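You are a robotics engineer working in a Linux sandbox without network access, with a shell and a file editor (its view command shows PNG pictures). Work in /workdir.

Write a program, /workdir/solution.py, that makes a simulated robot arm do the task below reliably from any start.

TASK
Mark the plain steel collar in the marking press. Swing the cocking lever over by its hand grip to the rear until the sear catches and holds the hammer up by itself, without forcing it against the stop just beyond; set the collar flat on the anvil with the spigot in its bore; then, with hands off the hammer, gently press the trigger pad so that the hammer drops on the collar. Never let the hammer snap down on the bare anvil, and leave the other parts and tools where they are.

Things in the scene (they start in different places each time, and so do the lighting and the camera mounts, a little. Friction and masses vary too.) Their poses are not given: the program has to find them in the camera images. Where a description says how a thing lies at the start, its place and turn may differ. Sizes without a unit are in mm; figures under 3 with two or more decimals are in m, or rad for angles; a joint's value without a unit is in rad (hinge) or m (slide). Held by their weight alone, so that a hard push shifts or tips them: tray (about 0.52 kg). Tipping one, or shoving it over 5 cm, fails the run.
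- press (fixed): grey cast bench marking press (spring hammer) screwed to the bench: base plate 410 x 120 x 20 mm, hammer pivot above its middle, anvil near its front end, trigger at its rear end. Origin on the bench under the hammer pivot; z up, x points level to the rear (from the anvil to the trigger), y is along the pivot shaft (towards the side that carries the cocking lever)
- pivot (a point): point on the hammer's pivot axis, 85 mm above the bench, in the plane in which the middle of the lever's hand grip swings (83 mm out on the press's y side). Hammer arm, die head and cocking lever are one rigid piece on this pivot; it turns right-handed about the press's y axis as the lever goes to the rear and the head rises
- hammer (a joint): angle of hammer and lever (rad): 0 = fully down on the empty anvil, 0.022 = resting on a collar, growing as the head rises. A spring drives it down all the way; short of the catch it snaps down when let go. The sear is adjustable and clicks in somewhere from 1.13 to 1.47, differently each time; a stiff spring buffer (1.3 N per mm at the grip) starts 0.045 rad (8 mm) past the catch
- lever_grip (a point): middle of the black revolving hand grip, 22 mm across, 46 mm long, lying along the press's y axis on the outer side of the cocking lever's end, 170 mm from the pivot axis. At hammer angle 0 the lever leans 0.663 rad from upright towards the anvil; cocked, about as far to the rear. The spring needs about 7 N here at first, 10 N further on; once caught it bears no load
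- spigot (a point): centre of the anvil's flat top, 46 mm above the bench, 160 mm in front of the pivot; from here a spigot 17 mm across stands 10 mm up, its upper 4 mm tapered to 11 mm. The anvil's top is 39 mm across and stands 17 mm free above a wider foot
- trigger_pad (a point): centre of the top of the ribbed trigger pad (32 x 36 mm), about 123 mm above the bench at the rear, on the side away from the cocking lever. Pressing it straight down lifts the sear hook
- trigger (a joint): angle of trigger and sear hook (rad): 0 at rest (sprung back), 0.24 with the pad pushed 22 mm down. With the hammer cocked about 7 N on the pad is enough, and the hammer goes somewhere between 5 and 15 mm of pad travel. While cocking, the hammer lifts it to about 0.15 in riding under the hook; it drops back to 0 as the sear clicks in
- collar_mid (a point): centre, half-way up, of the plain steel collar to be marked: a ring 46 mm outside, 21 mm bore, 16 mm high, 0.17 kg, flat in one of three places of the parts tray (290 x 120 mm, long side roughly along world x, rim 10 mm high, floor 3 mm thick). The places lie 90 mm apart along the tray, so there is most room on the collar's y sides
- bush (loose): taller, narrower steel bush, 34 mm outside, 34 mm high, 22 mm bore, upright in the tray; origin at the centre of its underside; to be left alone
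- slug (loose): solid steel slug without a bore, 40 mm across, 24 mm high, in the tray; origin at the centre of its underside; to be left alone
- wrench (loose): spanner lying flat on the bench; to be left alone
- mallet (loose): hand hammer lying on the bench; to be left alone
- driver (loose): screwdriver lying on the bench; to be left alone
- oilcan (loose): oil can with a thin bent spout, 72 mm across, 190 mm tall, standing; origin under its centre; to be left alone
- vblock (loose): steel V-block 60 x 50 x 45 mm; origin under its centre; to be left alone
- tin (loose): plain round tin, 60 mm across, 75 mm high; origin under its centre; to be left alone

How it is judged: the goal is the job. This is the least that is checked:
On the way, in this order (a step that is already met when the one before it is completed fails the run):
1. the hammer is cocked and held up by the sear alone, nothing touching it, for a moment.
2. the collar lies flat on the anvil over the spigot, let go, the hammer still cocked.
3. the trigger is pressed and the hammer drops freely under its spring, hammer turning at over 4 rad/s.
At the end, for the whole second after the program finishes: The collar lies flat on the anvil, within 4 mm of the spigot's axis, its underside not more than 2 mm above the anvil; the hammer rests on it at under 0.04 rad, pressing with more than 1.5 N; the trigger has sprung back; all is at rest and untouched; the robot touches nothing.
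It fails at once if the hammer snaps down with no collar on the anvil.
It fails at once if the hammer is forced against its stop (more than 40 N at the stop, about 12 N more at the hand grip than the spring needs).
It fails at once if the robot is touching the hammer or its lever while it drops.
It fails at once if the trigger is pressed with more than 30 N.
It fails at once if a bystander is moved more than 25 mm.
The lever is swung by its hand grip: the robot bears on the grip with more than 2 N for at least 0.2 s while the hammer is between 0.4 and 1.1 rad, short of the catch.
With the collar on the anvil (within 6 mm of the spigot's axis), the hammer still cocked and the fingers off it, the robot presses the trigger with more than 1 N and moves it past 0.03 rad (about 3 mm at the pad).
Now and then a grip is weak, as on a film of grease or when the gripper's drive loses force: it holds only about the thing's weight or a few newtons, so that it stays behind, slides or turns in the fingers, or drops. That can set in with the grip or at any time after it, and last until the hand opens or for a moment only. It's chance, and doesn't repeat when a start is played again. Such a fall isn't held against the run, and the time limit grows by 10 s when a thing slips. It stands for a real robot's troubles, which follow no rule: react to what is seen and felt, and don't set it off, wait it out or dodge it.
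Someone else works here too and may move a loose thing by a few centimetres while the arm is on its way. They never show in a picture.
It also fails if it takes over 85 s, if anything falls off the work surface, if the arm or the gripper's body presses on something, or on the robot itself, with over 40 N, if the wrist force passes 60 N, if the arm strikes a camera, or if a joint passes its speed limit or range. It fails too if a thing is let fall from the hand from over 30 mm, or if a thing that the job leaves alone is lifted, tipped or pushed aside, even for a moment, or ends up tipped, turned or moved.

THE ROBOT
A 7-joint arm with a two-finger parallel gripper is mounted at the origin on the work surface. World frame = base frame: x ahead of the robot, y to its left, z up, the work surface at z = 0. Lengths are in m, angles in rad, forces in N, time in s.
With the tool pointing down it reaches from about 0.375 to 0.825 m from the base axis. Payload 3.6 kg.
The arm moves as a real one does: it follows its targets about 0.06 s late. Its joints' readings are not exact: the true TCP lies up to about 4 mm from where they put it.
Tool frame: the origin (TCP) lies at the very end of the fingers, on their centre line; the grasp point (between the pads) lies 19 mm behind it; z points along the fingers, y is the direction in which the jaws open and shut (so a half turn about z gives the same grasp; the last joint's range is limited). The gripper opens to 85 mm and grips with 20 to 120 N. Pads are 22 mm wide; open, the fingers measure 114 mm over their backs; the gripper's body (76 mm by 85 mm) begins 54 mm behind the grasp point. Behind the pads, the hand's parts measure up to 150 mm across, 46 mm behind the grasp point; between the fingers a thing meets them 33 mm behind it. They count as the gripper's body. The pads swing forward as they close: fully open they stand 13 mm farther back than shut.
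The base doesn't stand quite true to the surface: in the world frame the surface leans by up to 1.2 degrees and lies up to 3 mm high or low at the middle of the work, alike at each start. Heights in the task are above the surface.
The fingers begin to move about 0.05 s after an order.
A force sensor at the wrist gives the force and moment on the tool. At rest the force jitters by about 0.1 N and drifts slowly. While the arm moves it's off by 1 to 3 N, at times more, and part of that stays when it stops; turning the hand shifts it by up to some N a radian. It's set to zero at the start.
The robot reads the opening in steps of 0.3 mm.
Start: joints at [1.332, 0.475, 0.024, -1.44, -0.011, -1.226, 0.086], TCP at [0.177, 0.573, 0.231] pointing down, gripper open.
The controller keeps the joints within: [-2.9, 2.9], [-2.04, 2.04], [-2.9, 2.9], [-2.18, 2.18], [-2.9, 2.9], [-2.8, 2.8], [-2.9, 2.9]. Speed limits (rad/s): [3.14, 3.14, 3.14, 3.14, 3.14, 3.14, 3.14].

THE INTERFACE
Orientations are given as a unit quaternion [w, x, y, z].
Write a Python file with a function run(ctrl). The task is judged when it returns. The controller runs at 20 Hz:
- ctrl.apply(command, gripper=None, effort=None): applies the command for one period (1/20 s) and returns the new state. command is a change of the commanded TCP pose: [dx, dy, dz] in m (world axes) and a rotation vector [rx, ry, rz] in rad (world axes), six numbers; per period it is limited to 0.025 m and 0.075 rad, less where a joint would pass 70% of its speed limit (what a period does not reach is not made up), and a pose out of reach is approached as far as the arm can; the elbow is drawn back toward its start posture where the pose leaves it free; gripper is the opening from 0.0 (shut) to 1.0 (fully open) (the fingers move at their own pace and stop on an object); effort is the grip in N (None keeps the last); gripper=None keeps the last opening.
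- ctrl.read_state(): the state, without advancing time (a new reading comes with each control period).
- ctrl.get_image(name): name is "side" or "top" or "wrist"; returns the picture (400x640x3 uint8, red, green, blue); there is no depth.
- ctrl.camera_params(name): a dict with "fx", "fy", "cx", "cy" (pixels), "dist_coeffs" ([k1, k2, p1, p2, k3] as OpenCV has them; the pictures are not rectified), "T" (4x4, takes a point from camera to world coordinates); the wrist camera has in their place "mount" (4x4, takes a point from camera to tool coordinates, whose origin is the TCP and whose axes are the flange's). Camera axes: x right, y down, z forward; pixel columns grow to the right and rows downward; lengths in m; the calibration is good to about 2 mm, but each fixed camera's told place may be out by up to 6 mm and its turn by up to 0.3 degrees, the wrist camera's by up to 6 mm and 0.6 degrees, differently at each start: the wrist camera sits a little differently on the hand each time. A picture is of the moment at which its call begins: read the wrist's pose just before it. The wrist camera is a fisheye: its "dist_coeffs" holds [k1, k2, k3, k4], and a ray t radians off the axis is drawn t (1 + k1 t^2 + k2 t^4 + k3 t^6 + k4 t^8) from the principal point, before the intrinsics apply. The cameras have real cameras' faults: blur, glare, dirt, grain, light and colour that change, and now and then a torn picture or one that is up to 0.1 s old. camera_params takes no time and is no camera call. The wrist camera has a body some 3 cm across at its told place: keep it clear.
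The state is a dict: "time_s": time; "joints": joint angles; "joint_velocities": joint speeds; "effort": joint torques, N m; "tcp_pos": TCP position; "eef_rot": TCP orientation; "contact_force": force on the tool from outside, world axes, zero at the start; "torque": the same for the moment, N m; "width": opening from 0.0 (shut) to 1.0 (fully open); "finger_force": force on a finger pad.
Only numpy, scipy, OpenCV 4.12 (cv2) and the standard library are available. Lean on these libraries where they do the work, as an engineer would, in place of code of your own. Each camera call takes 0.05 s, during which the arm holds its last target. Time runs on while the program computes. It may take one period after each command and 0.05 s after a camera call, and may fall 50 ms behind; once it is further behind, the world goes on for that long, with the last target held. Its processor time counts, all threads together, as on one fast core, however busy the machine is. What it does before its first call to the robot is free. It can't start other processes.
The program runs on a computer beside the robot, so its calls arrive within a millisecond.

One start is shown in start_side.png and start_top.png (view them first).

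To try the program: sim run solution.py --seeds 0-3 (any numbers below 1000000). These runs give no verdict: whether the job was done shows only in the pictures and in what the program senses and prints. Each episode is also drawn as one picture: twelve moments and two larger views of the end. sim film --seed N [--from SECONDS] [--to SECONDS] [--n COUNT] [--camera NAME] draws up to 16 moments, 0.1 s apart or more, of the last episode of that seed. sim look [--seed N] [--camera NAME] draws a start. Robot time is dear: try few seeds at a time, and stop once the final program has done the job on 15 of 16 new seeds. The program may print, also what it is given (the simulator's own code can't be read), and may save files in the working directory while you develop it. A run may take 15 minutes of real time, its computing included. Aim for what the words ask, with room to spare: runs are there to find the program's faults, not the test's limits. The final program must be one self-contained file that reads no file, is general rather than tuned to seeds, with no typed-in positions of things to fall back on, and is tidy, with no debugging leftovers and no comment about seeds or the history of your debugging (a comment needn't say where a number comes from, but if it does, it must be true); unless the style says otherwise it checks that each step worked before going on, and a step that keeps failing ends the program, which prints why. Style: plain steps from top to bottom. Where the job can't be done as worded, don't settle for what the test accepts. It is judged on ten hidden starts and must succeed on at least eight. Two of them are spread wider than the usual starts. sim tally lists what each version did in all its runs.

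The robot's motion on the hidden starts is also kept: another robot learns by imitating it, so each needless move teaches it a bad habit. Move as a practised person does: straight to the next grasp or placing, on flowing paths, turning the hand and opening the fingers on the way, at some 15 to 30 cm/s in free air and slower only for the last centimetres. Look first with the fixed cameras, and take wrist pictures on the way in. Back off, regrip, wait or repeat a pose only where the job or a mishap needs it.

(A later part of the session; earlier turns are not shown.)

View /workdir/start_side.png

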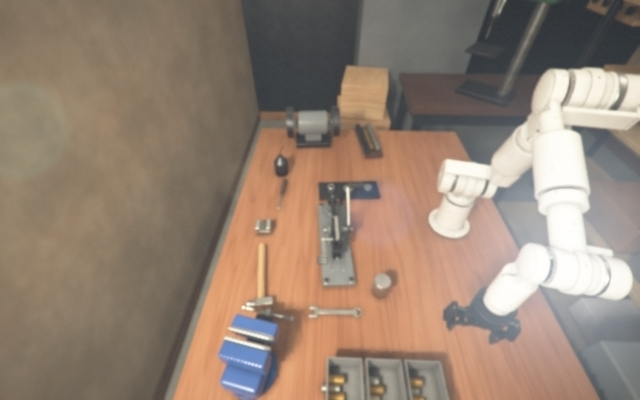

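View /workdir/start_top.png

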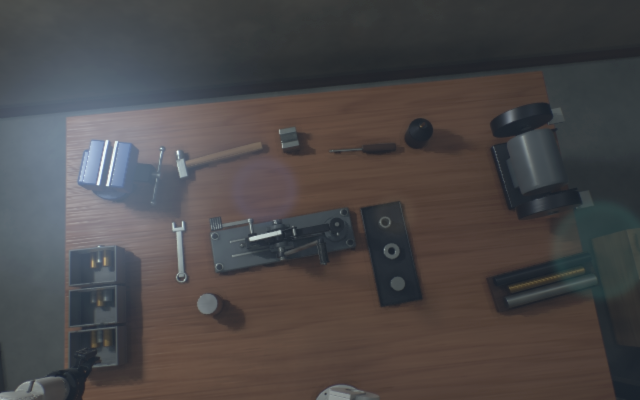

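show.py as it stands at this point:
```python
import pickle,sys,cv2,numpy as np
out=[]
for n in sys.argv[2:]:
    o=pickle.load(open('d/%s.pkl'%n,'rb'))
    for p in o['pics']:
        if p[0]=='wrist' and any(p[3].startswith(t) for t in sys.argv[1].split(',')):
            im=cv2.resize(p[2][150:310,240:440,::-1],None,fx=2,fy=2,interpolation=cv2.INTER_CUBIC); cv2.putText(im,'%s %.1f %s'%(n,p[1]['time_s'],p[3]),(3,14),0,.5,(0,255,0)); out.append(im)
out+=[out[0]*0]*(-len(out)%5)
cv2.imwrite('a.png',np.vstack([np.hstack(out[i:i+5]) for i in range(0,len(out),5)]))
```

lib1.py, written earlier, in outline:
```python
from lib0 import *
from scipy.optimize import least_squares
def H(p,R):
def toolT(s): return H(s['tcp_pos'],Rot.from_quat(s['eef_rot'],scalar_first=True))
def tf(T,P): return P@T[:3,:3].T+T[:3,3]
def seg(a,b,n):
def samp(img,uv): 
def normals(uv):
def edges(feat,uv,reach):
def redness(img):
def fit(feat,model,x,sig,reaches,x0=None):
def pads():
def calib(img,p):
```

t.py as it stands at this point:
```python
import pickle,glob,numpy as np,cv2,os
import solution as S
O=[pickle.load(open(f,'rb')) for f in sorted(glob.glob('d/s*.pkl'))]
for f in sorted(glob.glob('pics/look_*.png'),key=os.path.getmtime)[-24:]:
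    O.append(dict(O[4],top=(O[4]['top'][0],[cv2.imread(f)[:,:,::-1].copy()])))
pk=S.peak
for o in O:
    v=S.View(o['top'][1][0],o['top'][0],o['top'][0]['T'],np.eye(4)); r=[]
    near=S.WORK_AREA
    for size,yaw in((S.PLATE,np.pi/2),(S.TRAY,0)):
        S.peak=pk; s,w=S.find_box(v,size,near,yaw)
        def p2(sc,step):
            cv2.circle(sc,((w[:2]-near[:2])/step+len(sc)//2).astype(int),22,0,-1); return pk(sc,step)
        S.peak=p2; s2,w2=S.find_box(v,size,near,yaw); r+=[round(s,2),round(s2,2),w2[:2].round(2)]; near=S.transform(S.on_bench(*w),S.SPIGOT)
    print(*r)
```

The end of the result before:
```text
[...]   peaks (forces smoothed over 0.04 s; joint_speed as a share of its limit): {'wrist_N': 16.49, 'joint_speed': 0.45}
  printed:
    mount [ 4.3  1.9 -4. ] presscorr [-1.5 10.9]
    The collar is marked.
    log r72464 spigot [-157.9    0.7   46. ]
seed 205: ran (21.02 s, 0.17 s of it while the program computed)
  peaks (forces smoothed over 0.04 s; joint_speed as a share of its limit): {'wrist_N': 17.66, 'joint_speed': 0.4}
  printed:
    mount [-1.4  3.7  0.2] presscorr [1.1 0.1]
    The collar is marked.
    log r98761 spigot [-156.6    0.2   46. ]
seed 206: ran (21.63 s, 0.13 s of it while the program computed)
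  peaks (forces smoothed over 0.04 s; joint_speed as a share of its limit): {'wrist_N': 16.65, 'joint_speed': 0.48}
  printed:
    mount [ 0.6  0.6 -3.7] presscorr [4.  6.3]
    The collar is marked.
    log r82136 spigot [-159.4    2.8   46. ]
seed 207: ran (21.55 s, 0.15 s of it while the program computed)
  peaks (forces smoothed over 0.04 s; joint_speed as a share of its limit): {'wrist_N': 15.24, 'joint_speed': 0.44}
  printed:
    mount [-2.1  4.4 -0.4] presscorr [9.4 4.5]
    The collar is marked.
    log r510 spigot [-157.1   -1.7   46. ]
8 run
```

```bash
cd /workdir; python3 an.py r87126 r95828 r88407 r7061 r72464 r98761 r82136 r510| grep -v -E "cock|trig"; python3 show.py search,collar,lay,place r87126
```

View /workdir/a.png

```text
r87126
  plate [-0.1 -0.3  0.5] 0.94  plate [ 0.1  0.2 -0.7] 0.91  plate [-0.8 -4.4  0.6] 0.92  plate [-0.  -0.7  0.6] 0.91
  held 0.6 [ -0.2  -1.1 -14. ]
  anvil [-82.   2.  45.] 0.12 [ 8.5 -0.3]
  anvil [-76.   0.  42.] 0.13 [4.9 1.8]
  anvil [-58.  -0.  37.] 0.09 [-5.1  5.5]
  anvil [-45.  -1.  36.] 0.14 [6.9 0.3]
  bore 0.27 [ 6.1 -5.8]
  bore 0.38 [ 5.7 -5.8]
  bore 0.43 [ 5.7 -6. ]
  bore 0.41 [ 6.  -5.4]
  bore 0.42 [ 6.2 -5.1]
  anvil [-91.  -6. -45.] 0.18 [-6.2 -8.6]
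  anvil [-84.  -5.  43.] 0.15 [ 10.7 -11.5]
  anvil [-74.  -3.  41.] 0.12 [5.  1.8]
  anvil [-57.  -4.  39.] 0.07 [4.4 0.8]
  anvil [-42.  -5.  37.] 0.2 [4.1 0.4]
  bore 0.25 [ 5.5 -6.8]
  bore 0.4 [ 5.7 -6.5]
  bore 0.4 [ 5.9 -5.7]
  bore 0.41 [ 5.9 -5.5]
  bore 0.42 [ 6.4 -5.3]
  anvil [-88.  -3. -45.] 0.1 [  4.3 -11.5]
  anvil [-84.  -2.  43.] 0.16 [ 10.6 -11.5]
  anvil [-74.  -0.  41.] 0.11 [5.1 1.5]
  anvil [-57.  -2.  39.] 0.11 [4.5 0.6]
  anvil [-42.  -2.  37.] 0.22 [4.1 0.6]
  bore 0.29 [ 6.8 -3.7]
  bore 0.41 [ 6.  -5.9]
  bore 0.42 [ 5.4 -5.8]
  bore 0.39 [ 6.1 -5. ]
  bore 0.42 [ 6.2 -4.7]
  anvil [-112.   -1.  -44.] 0.15 [4.9 0.2]
  anvil [-86.  -3.  41.] 0.13 [ 10.5 -11.5]
  anvil [-67.  -2.  40.] 0.1 [4.2 0.8]
  anvil [-59.   0.  39.] 0.09 [-4.3  7.1]
  anvil [-46.   1.  37.] 0.2 [3.6 1.4]
  bore 0.21 [4.  4.9]
  bore 0.32 [ 5.6 -5.6]
  bore 0.4 [ 5.6 -5.8]
  bore 0.42 [ 6.  -5.6]
  bore 0.42 [ 6.1 -5. ]
  anvil [-101.   -3.  -44.] 0.13 [5.3 0.3]
  anvil [-85.  -4.  39.] 0.17 [ 10.5 -11.5]
  anvil [-69.  -2.  40.] 0.11 [ 11.5 -11.5]
  anvil [-58.  -1.  39.] 0.09 [3.9 0.1]
  anvil [-46.  -0.  37.] 0.24 [3.6 1.1]
  bore 0.49 [1.5 2.1]
  final [ 0.7 -1.1  2.6] dF [2.7 4.1 4.7]
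r95828
  plate [-0.   0.6  0.4] 0.76  plate [-0.1 -0.1  0.1] 0.8  plate [-0.1 -0.7  0.7] 0.8  plate [ 0.1  0.  -0.2] 0.74
  held 0.6 [ -0.7  -0.9 -14. ]
  anvil [-86.  -4.  42.] 0.51 [1.6 2.9]
  anvil [-71.   1.  41.] 0.52 [6.5 5.6]
  anvil [-52.  -1.  39.] 0.54 [1.5 2.8]
  anvil [-45.   2.  37.] 0.54 [1.7 2.6]
  bore 0.63 [0.9 2.8]
  final [0.2 2.  3.2] dF [0.5 1.2 2.4]
r88407
  plate [-0.1 -0.5 -0.3] 0.93  plate [1.9 0.5 6.3] 0.93  plate [-0.1 -0.1 -0.1] 0.93  plate [0.1 0.1 0. ] 0.94
  held 0.6 [ -0.8  -0.8 -14. ]
  anvil [-83.   4.  44.] 0.16 [-2.9 11.5]
  anvil [-76.   1.  42.] 0.66 [ 5.7 -0.9]
  anvil [-51.  -3.  40.] 0.59 [ 5.3 -0.7]
  anvil [-41.  -2.  37.] 0.54 [ 5.5 -0.9]
  bore 0.5 [ 4.1 -1.4]
  final [ 3.  -1.6  3.1] dF [0.8 2.2 1.9]
r7061
  plate [-0.  -0.   0.2] 0.91  plate [0.  0.1 0. ] 0.89  plate [ 0.  -0.3  0.3] 0.9  plate [-0.  -0.2  0.5] 0.92
  held 0.6 [ -0.3   0.8 -14. ]
  anvil [-82.   4.  44.] 0.26 [10.5 -5.8]
  anvil [-74.   1.  43.] 0.63 [4.6 1.6]
  anvil [-49.  -1.  38.] 0.61 [4.3 1.5]
  anvil [-42.   1.  36.] 0.59 [4.6 1.2]
  bore 0.46 [5.8 1.6]
  final [4.5 1.2 3.1] dF [0.9 1.1 1.8]
r72464
  plate [ 2.2 -7.1 -7.7] 0.93  plate [ 0.1 -0.2  1.3] 0.92  plate [0.1 0.9 0.5] 0.92  plate [-0.2  0.1 -0.9] 0.92
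  held 0.6 [ -0.9  -1.3 -14. ]
  anvil [-84.  -8.  43.] 0.72 [2.2 0.9]
  anvil [-71.   1.  41.] 0.7 [2.1 0.7]
  anvil [-55.  -1.  39.] 0.67 [2.  0.7]
  anvil [-43.   0.  37.] 0.61 [2.  0.3]
  bore 0.5 [2.2 0.3]
  final [ 0.8 -0.4  3.2] dF [0.6 1.2 1.9]
r98761
  plate [-0.  -0.2  0.1] 0.85  plate [-0.1 -1.   0.7] 0.84  plate [ 0.1  0.2 -0.3] 0.83  plate [2.5 0.7 6.1] 0.84
  held 0.71 [  0.1   0.9 -14. ]
  anvil [-84.   4.  44.] 0.52 [3.5 0.3]
  anvil [-67.   0.  41.] 0.54 [3.4 0. ]
  anvil [-51.  -0.  40.] 0.43 [3.1 0.3]
  anvil [-40.  -1.  38.] 0.38 [ 3.4 -0.7]
  bore 0.55 [ 3.6 -0.2]
  final [ 3.6 -0.   3.1] dF [0.7 1.  1.7]
r82136
  plate [ 0.  -0.4 -0.5] 0.91  plate [ 0.   0.5 -0.1] 0.9  plate [-0.2  0.3 -0.9] 0.9  plate [ 1.6 -0.2  0.2] 0.89
  held 0.61 [ -0.7  -1.4 -14. ]
  anvil [-86.  -2.  43.] 0.68 [0.7 2.9]
  anvil [-75.  -1.  42.] 0.68 [2.2 3.2]
  anvil [-56.  -1.  40.] 0.62 [0.5 2.6]
  anvil [-45.   1.  38.] 0.58 [0.7 2.1]
  bore 0.47 [-0.   1.7]
  final [-1.2  2.   3. ] dF [0.6 1.6 4.8]
r510
  plate [-0.2  0.3 -1.3] 0.84  plate [ 0. -0. -0.] 0.86  plate [-0.   0.1 -0.1] 0.88  plate [ 0.2  0.2 -0.8] 0.92
  held 0.65 [ -0.7  -1.  -14. ]
  anvil [-85.   4.  44.] 0.34 [ 3.1 -1.7]
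  anvil [-70.  -0.  42.] 0.32 [ 2.8 -1.7]
  anvil [-53.  -3.  40.] 0.38 [ 3. -1.]
  anvil [-43.  -2.  37.] 0.37 [ 3.5 -1.9]
  bore 0.55 [ 2.6 -1.9]
  final [ 1.7 -2.5  3.1] dF [0.6 1.  1.7]
```

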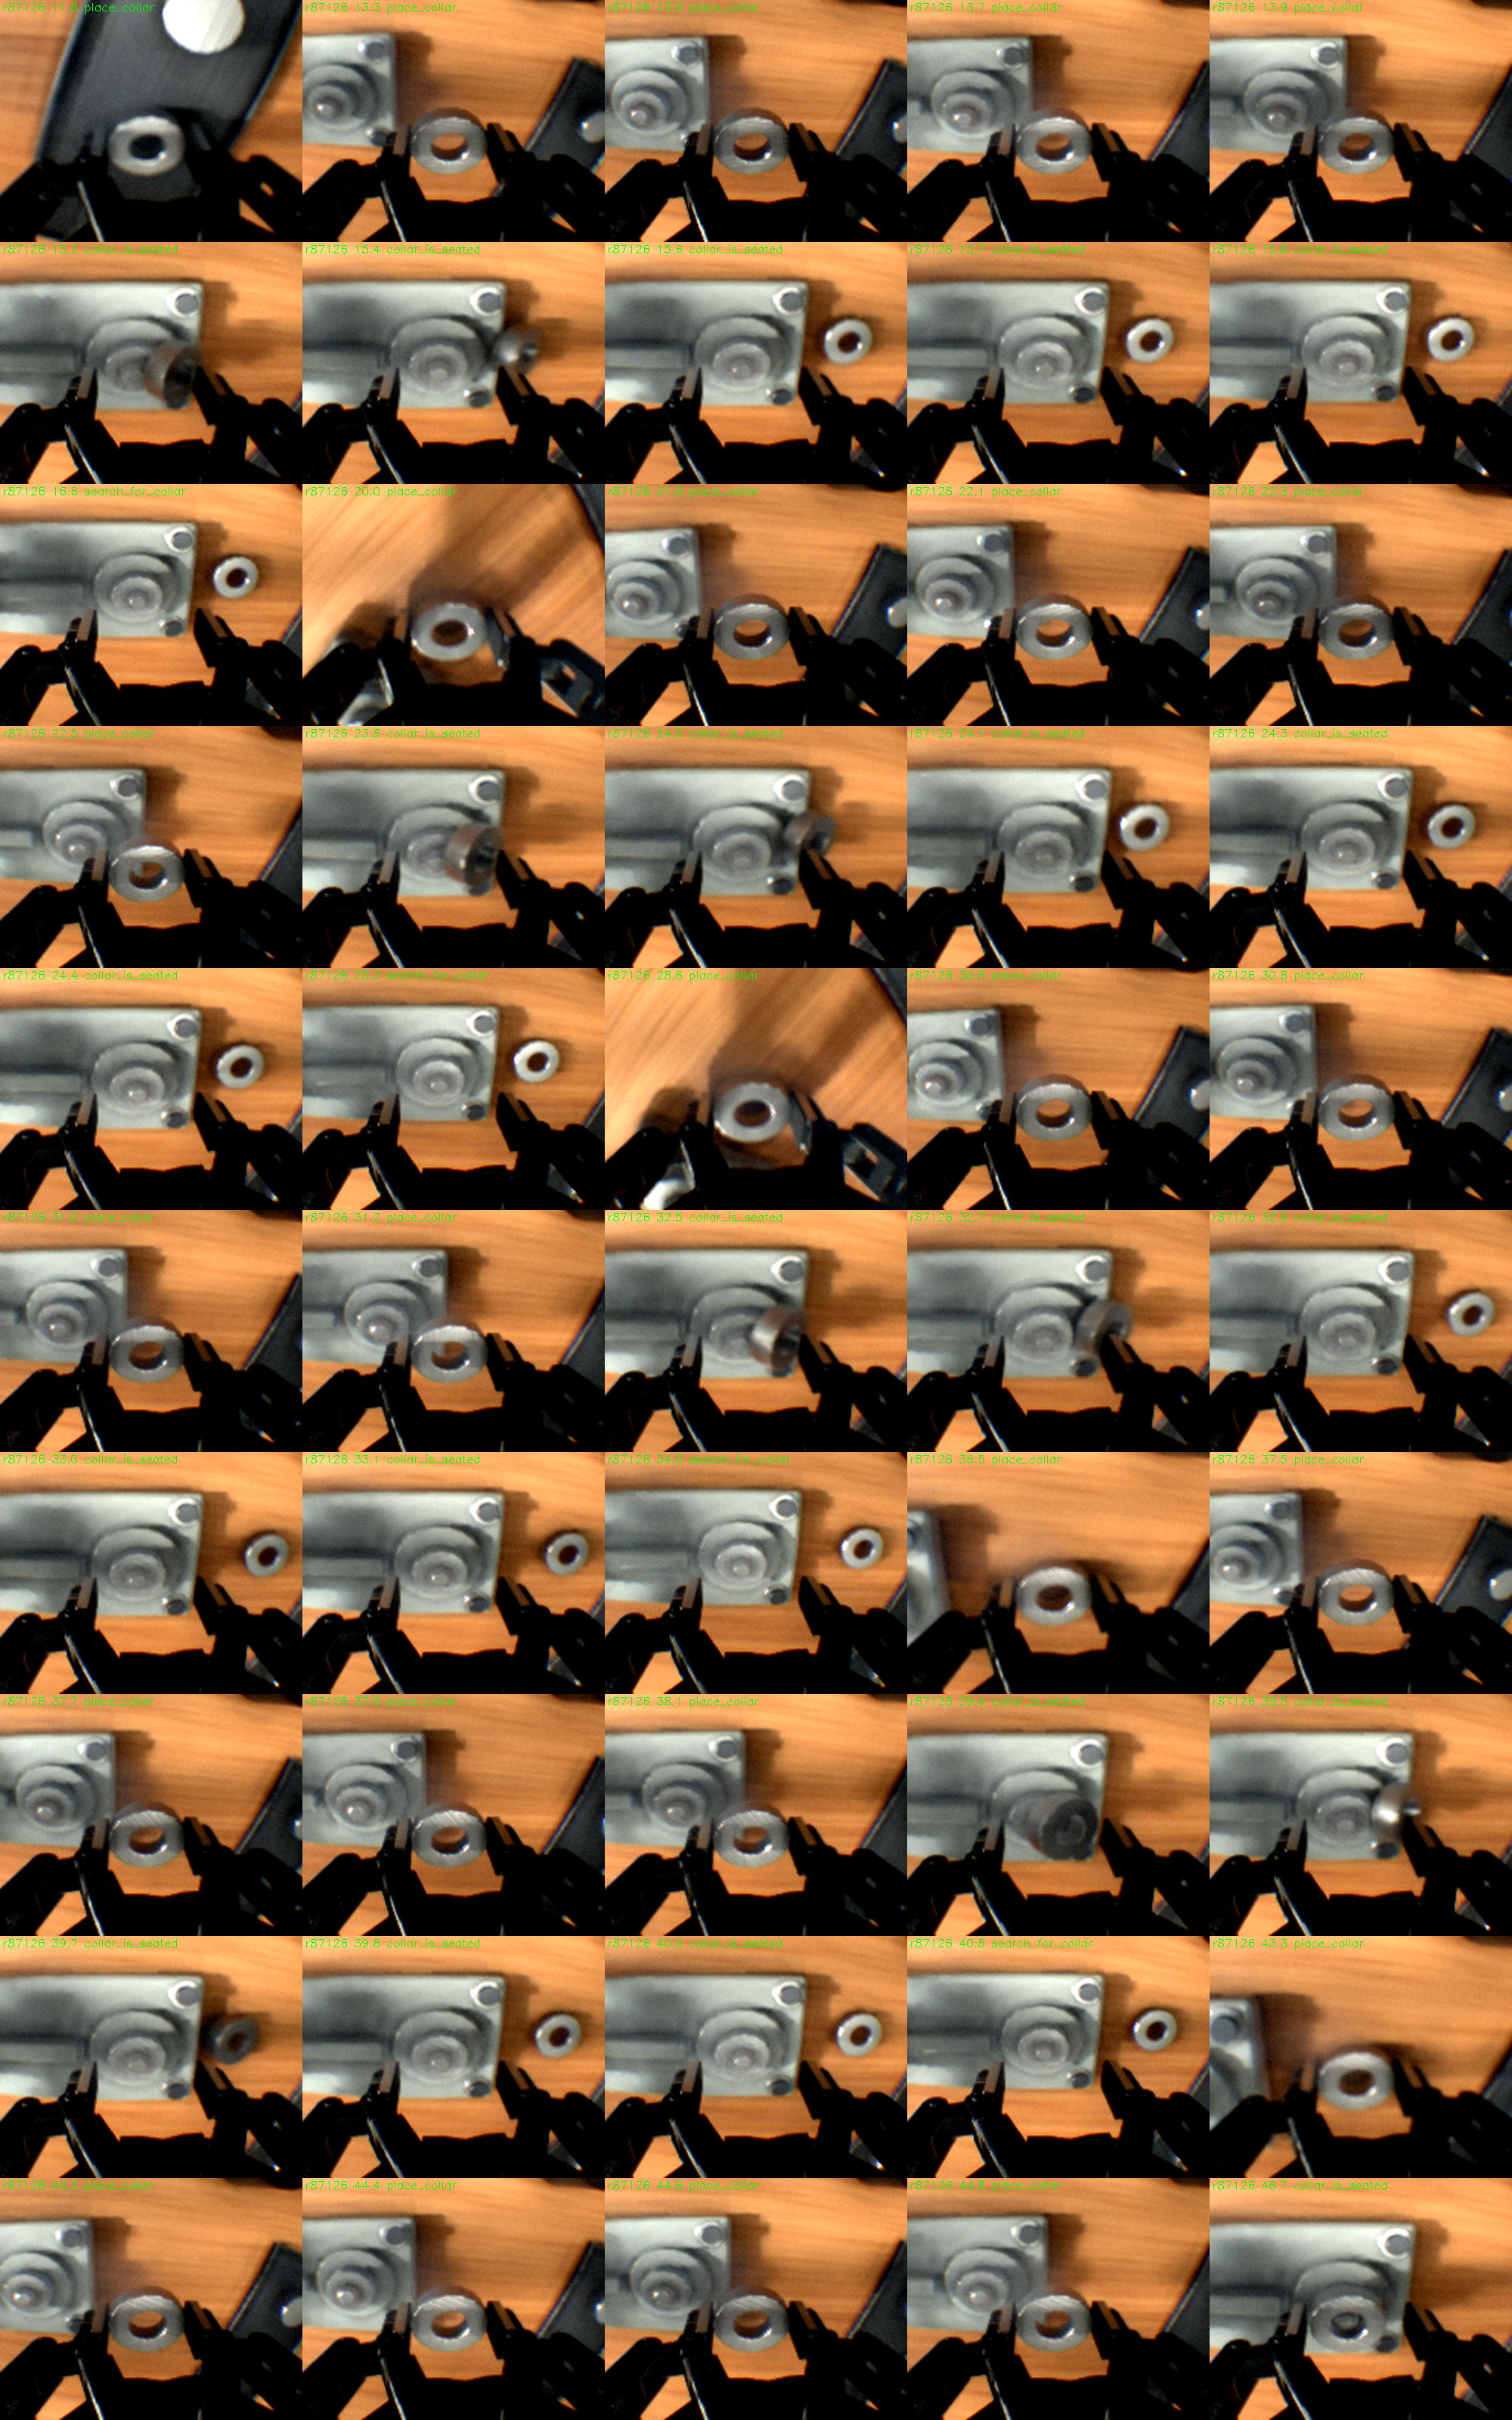

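```bash
cd /workdir; cat > t.py <<'E'
import pickle,cv2,numpy as np,solution as S,glob,sys
from lib1 import toolT
np.set_printoptions(precision=1,suppress=True,linewidth=220)
A=[];Z=[]
for f in sorted(glob.glob('d/r*.pkl')):
    o=pickle.load(open(f,'rb')); an=o['press']@S.frame(S.SPIGOT); row=[]; zz=[]
    for w in o['pics']:
        if w[0]!='wrist': continue
        T=toolT(w[1]); V=S.View(w[2],o['cams'][w[0]],T@o['mount'],T)
        g=np.r_[o['press'][:2,3],S.heading(o['press']),0]
        if w[3]=='reach_for_lever':
            r=[]
            for size in((.41,.12,.02),(.407,.118,.02)):
                E=S.box_outline(size,S.local(o['press'],V.pose[:3,3])); x,q=S.fit_outline(V.redness(),lambda x:V.project(S.transform(S.on_bench(*x),E)),g,np.array([.05,.05,.2,.005]),8); r+=list(S.local(o['press'],S.on_bench(*x)[:3,3])*1e3)
            zz.append(r)
        if w[3]=='place_collar' and S.local(an,T[:3,3])[2]>0 and len(row)<4:
            s,p=S.find_face(V,S.ANVIL_FACE,an,.012)
            E=S.box_outline(S.PLATE,S.local(o['press'],V.pose[:3,3])); E=E[E[:,0,0]<-.11]
            x,q=S.fit_outline(V.redness(),lambda x:V.project(S.transform(o['press'],E+np.r_[x,0])),np.zeros(2),np.full(2,.02),10)
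            d=x*1e3-S.local(an,p)[:2]*1e3
            row.append('%.2f q%.2f %s %s'%(s,q,x*1e3,d if s>.3 else ''))
            if s>.33: A.append(d)
    print(f[2:8],np.median(zz,0),' | '.join(row)); Z.append(np.median(zz,0))
print(np.median(A,0),np.std(A,0),np.mean(Z,0),np.std(Z,0))
E
python3 t.py
```

```text
r5099. nan 0.62 q0.64 [-0.9 -0.9] [-4.1 -0.7] | 0.37 q0.69 [-0.6 -1.6] [-4. -2.] | 0.46 q0.74 [ 6.6 -7.6] [-3.9 -1.6] | 0.56 q0.38 [-8.2 -0.4] [-11.3   0.1]
r510.p [ 0.1 -0.  -0.3 -1.2  0.1  3.4] 0.34 q0.67 [-0.7 -1.6] [-3.9  0.1] | 0.32 q0.67 [-1.7 -0.2] [-4.5  1.5] | 0.38 q0.67 [-1.8 -0.7] [-4.9  0.3] | 0.37 q0.64 [-1.5 -0.1] [-5.   1.9]
r68056 [ 0.1 -0.1  0.5 -1.1 -0.1  3.9] 0.53 q0.87 [0.7 1. ] [-3.4 -1. ] | 0.53 q0.85 [-0.2  1.2] [-4.4 -1. ] | 0.53 q0.72 [3.1 1.6] [-4.6 -0.7] | 0.47 q0.77 [-0.5  1.1] [-4.8 -0.6]
r69152 [-0.2 -0.  -2.8 -0.8  0.3  2.7] 0.56 q0.79 [4.6 3.7] [-4.4  0.9] | 0.55 q0.69 [-2.2  1.9] [-5.1  0.7] | 0.52 q0.69 [-1.9  2. ] [-4.8  0.9] | 0.52 q0.72 [-1.6  1.7] [-4.3  0.4]
r7061. [-0.1 -0.  -0.4 -1.2  0.1  3.2] 0.26 q0.90 [13.4 -5.3]  | 0.63 q0.67 [-0.3  2. ] [-4.9  0.4] | 0.61 q0.56 [-0.6  2.6] [-4.9  1.1] | 0.59 q0.62 [-0.4  2.3] [-5.1  1.1]
r72464 [-0.  -0.1 -1.1 -1.4 -0.   2.6] 0.72 q0.51 [-0.2 -4.2] [-2.3 -5.1] | 0.70 q0.38 [-15.9  -4.7] [-18.1  -5.4] | 0.67 q0.36 [-12.   -5.8] [-14.1  -6.5] | 0.61 q0.36 [-7.6 -5.7] [-9.6 -6. ]
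r73746 [ 0.  -0.2 -1.5 -0.8 -0.2  2.8] 0.39 q0.67 [7.5 8.7] [-4.   1.2] | 0.49 q0.59 [0.  4.8] [-5.3  1.2] | 0.49 q0.64 [-2.2  4.3] [-4.4  0.9] | 0.49 q0.62 [-0.   2.9] [-4.4  0.8]
r77906 [-0.3  0.2 -1.  -1.6 -0.   2.2] 0.42 q0.64 [-6.4 -1.3] [-9.  -0.7] | 0.54 q0.64 [-17.8  -1.1] [-20.4  -0.7] | 0.58 q0.64 [-15.3  -1. ] [-18.   -0.9] | 0.56 q0.59 [-0.2 -1.1] [-2.8 -0.7]
r79545 [ 0.1 -0.1 -3.1 -1.1  0.1  0.3] 0.47 q0.85 [ 1.7 -2. ] [-3.6 -1.4] | 0.44 q0.74 [4.6 0.7] [-5.3 -1.9] | 0.49 q0.67 [ 1.  -1.6] [-4.7 -2. ] | 0.45 q0.59 [ 1.4 -0.7] [-5.8 -1.1]
r82136 [ 0.2 -0.  -3.3 -1.3  0.2  0.6] 0.68 q0.59 [-2.3  3.8] [-3.   0.9] | 0.68 q0.56 [-1.5  4.1] [-3.7  0.8] | 0.62 q0.56 [-3.3  4.3] [-3.8  1.7] | 0.58 q0.64 [-3.  4.] [-3.7  2. ]
r85319 [ 0.3  0.1  0.4 -0.8  0.   4.5] 0.46 q0.79 [-2.9  1.8] [-5.   0.5] | 0.49 q0.77 [-4.2  1.9] [-5.7  0.8] | 0.45 q0.74 [-3.7  1.9] [-5.1  1.3] | 0.50 q0.74 [-2.3  1.9] [-4.9  0.8]
r87126 [-0.5  0.1 -0.3 -1.8  0.2  3.5] 0.12 q0.72 [4.1 0.1]  | 0.13 q0.64 [-0.3  2.2]  | 0.09 q0.54 [-1.   2.4]  | 0.14 q0.56 [2.6 1.4] 
r88407 [ 0.  -0.1 -3.4 -1.3 -0.   0.2] 0.16 q0.90 [15.4 -7.8]  | 0.66 q0.74 [ 2.4 -0.5] [-3.3  0.4] | 0.59 q0.54 [1.1 0.4] [-4.2  1.1] | 0.54 q0.56 [1.  0.9] [-4.5  1.8]
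r92585 nan 0.55 q0.85 [-5.8 -0.5] [-6.4 -0.1] | 0.40 q0.90 [-0.5 -0.1] [-0.9  0.7] | 0.37 q0.85 [-2.2  0.2] [-2.5  0.9] | 0.35 q0.67 [-2.7  0.8] [-3.5  1.2]
r95828 [-0.   0.   1.6 -1.4  0.2  5.6] 0.51 q0.74 [-3.   3.1] [-4.6  0.1] | 0.52 q0.79 [1.9 6.3] [-4.6  0.7] | 0.54 q0.72 [-3.   2.9] [-4.5  0.1] | 0.54 q0.74 [-2.8  2.7] [-4.4  0.2]
r98761 [ 0.  -0.1 -4.3 -1.2  0.  -0.2] 0.52 q0.85 [ 1.2 -0.4] [-2.3 -0.7] | 0.54 q0.62 [-0.1  0.5] [-3.5  0.5] | 0.43 q0.59 [-0.8  0.5] [-3.9  0.3] | 0.38 q0.62 [-1.1  0.7] [-4.5  1.4]
numpy/_core/fromnumeric.py:3860: RuntimeWarning: Mean of empty slice.
  return _methods._mean(a, axis=axis, dtype=dtype,
numpy/_core/_methods.py:144: RuntimeWarning: invalid value encountered in scalar divide
  ret = ret.dtype.type(ret / rcount)
Traceback (most recent call last):
  File "/workdir/t.py", line 24, in <module>
    print(np.median(A,0),np.std(A,0),np.mean(Z,0),np.std(Z,0))
                                     ~~~~~~~^^^^^
ValueError: setting an array element with a sequence. The requested array has an inhomogeneous shape after 1 dimensions. The detected shape was (16,) + inhomogeneous part.
```

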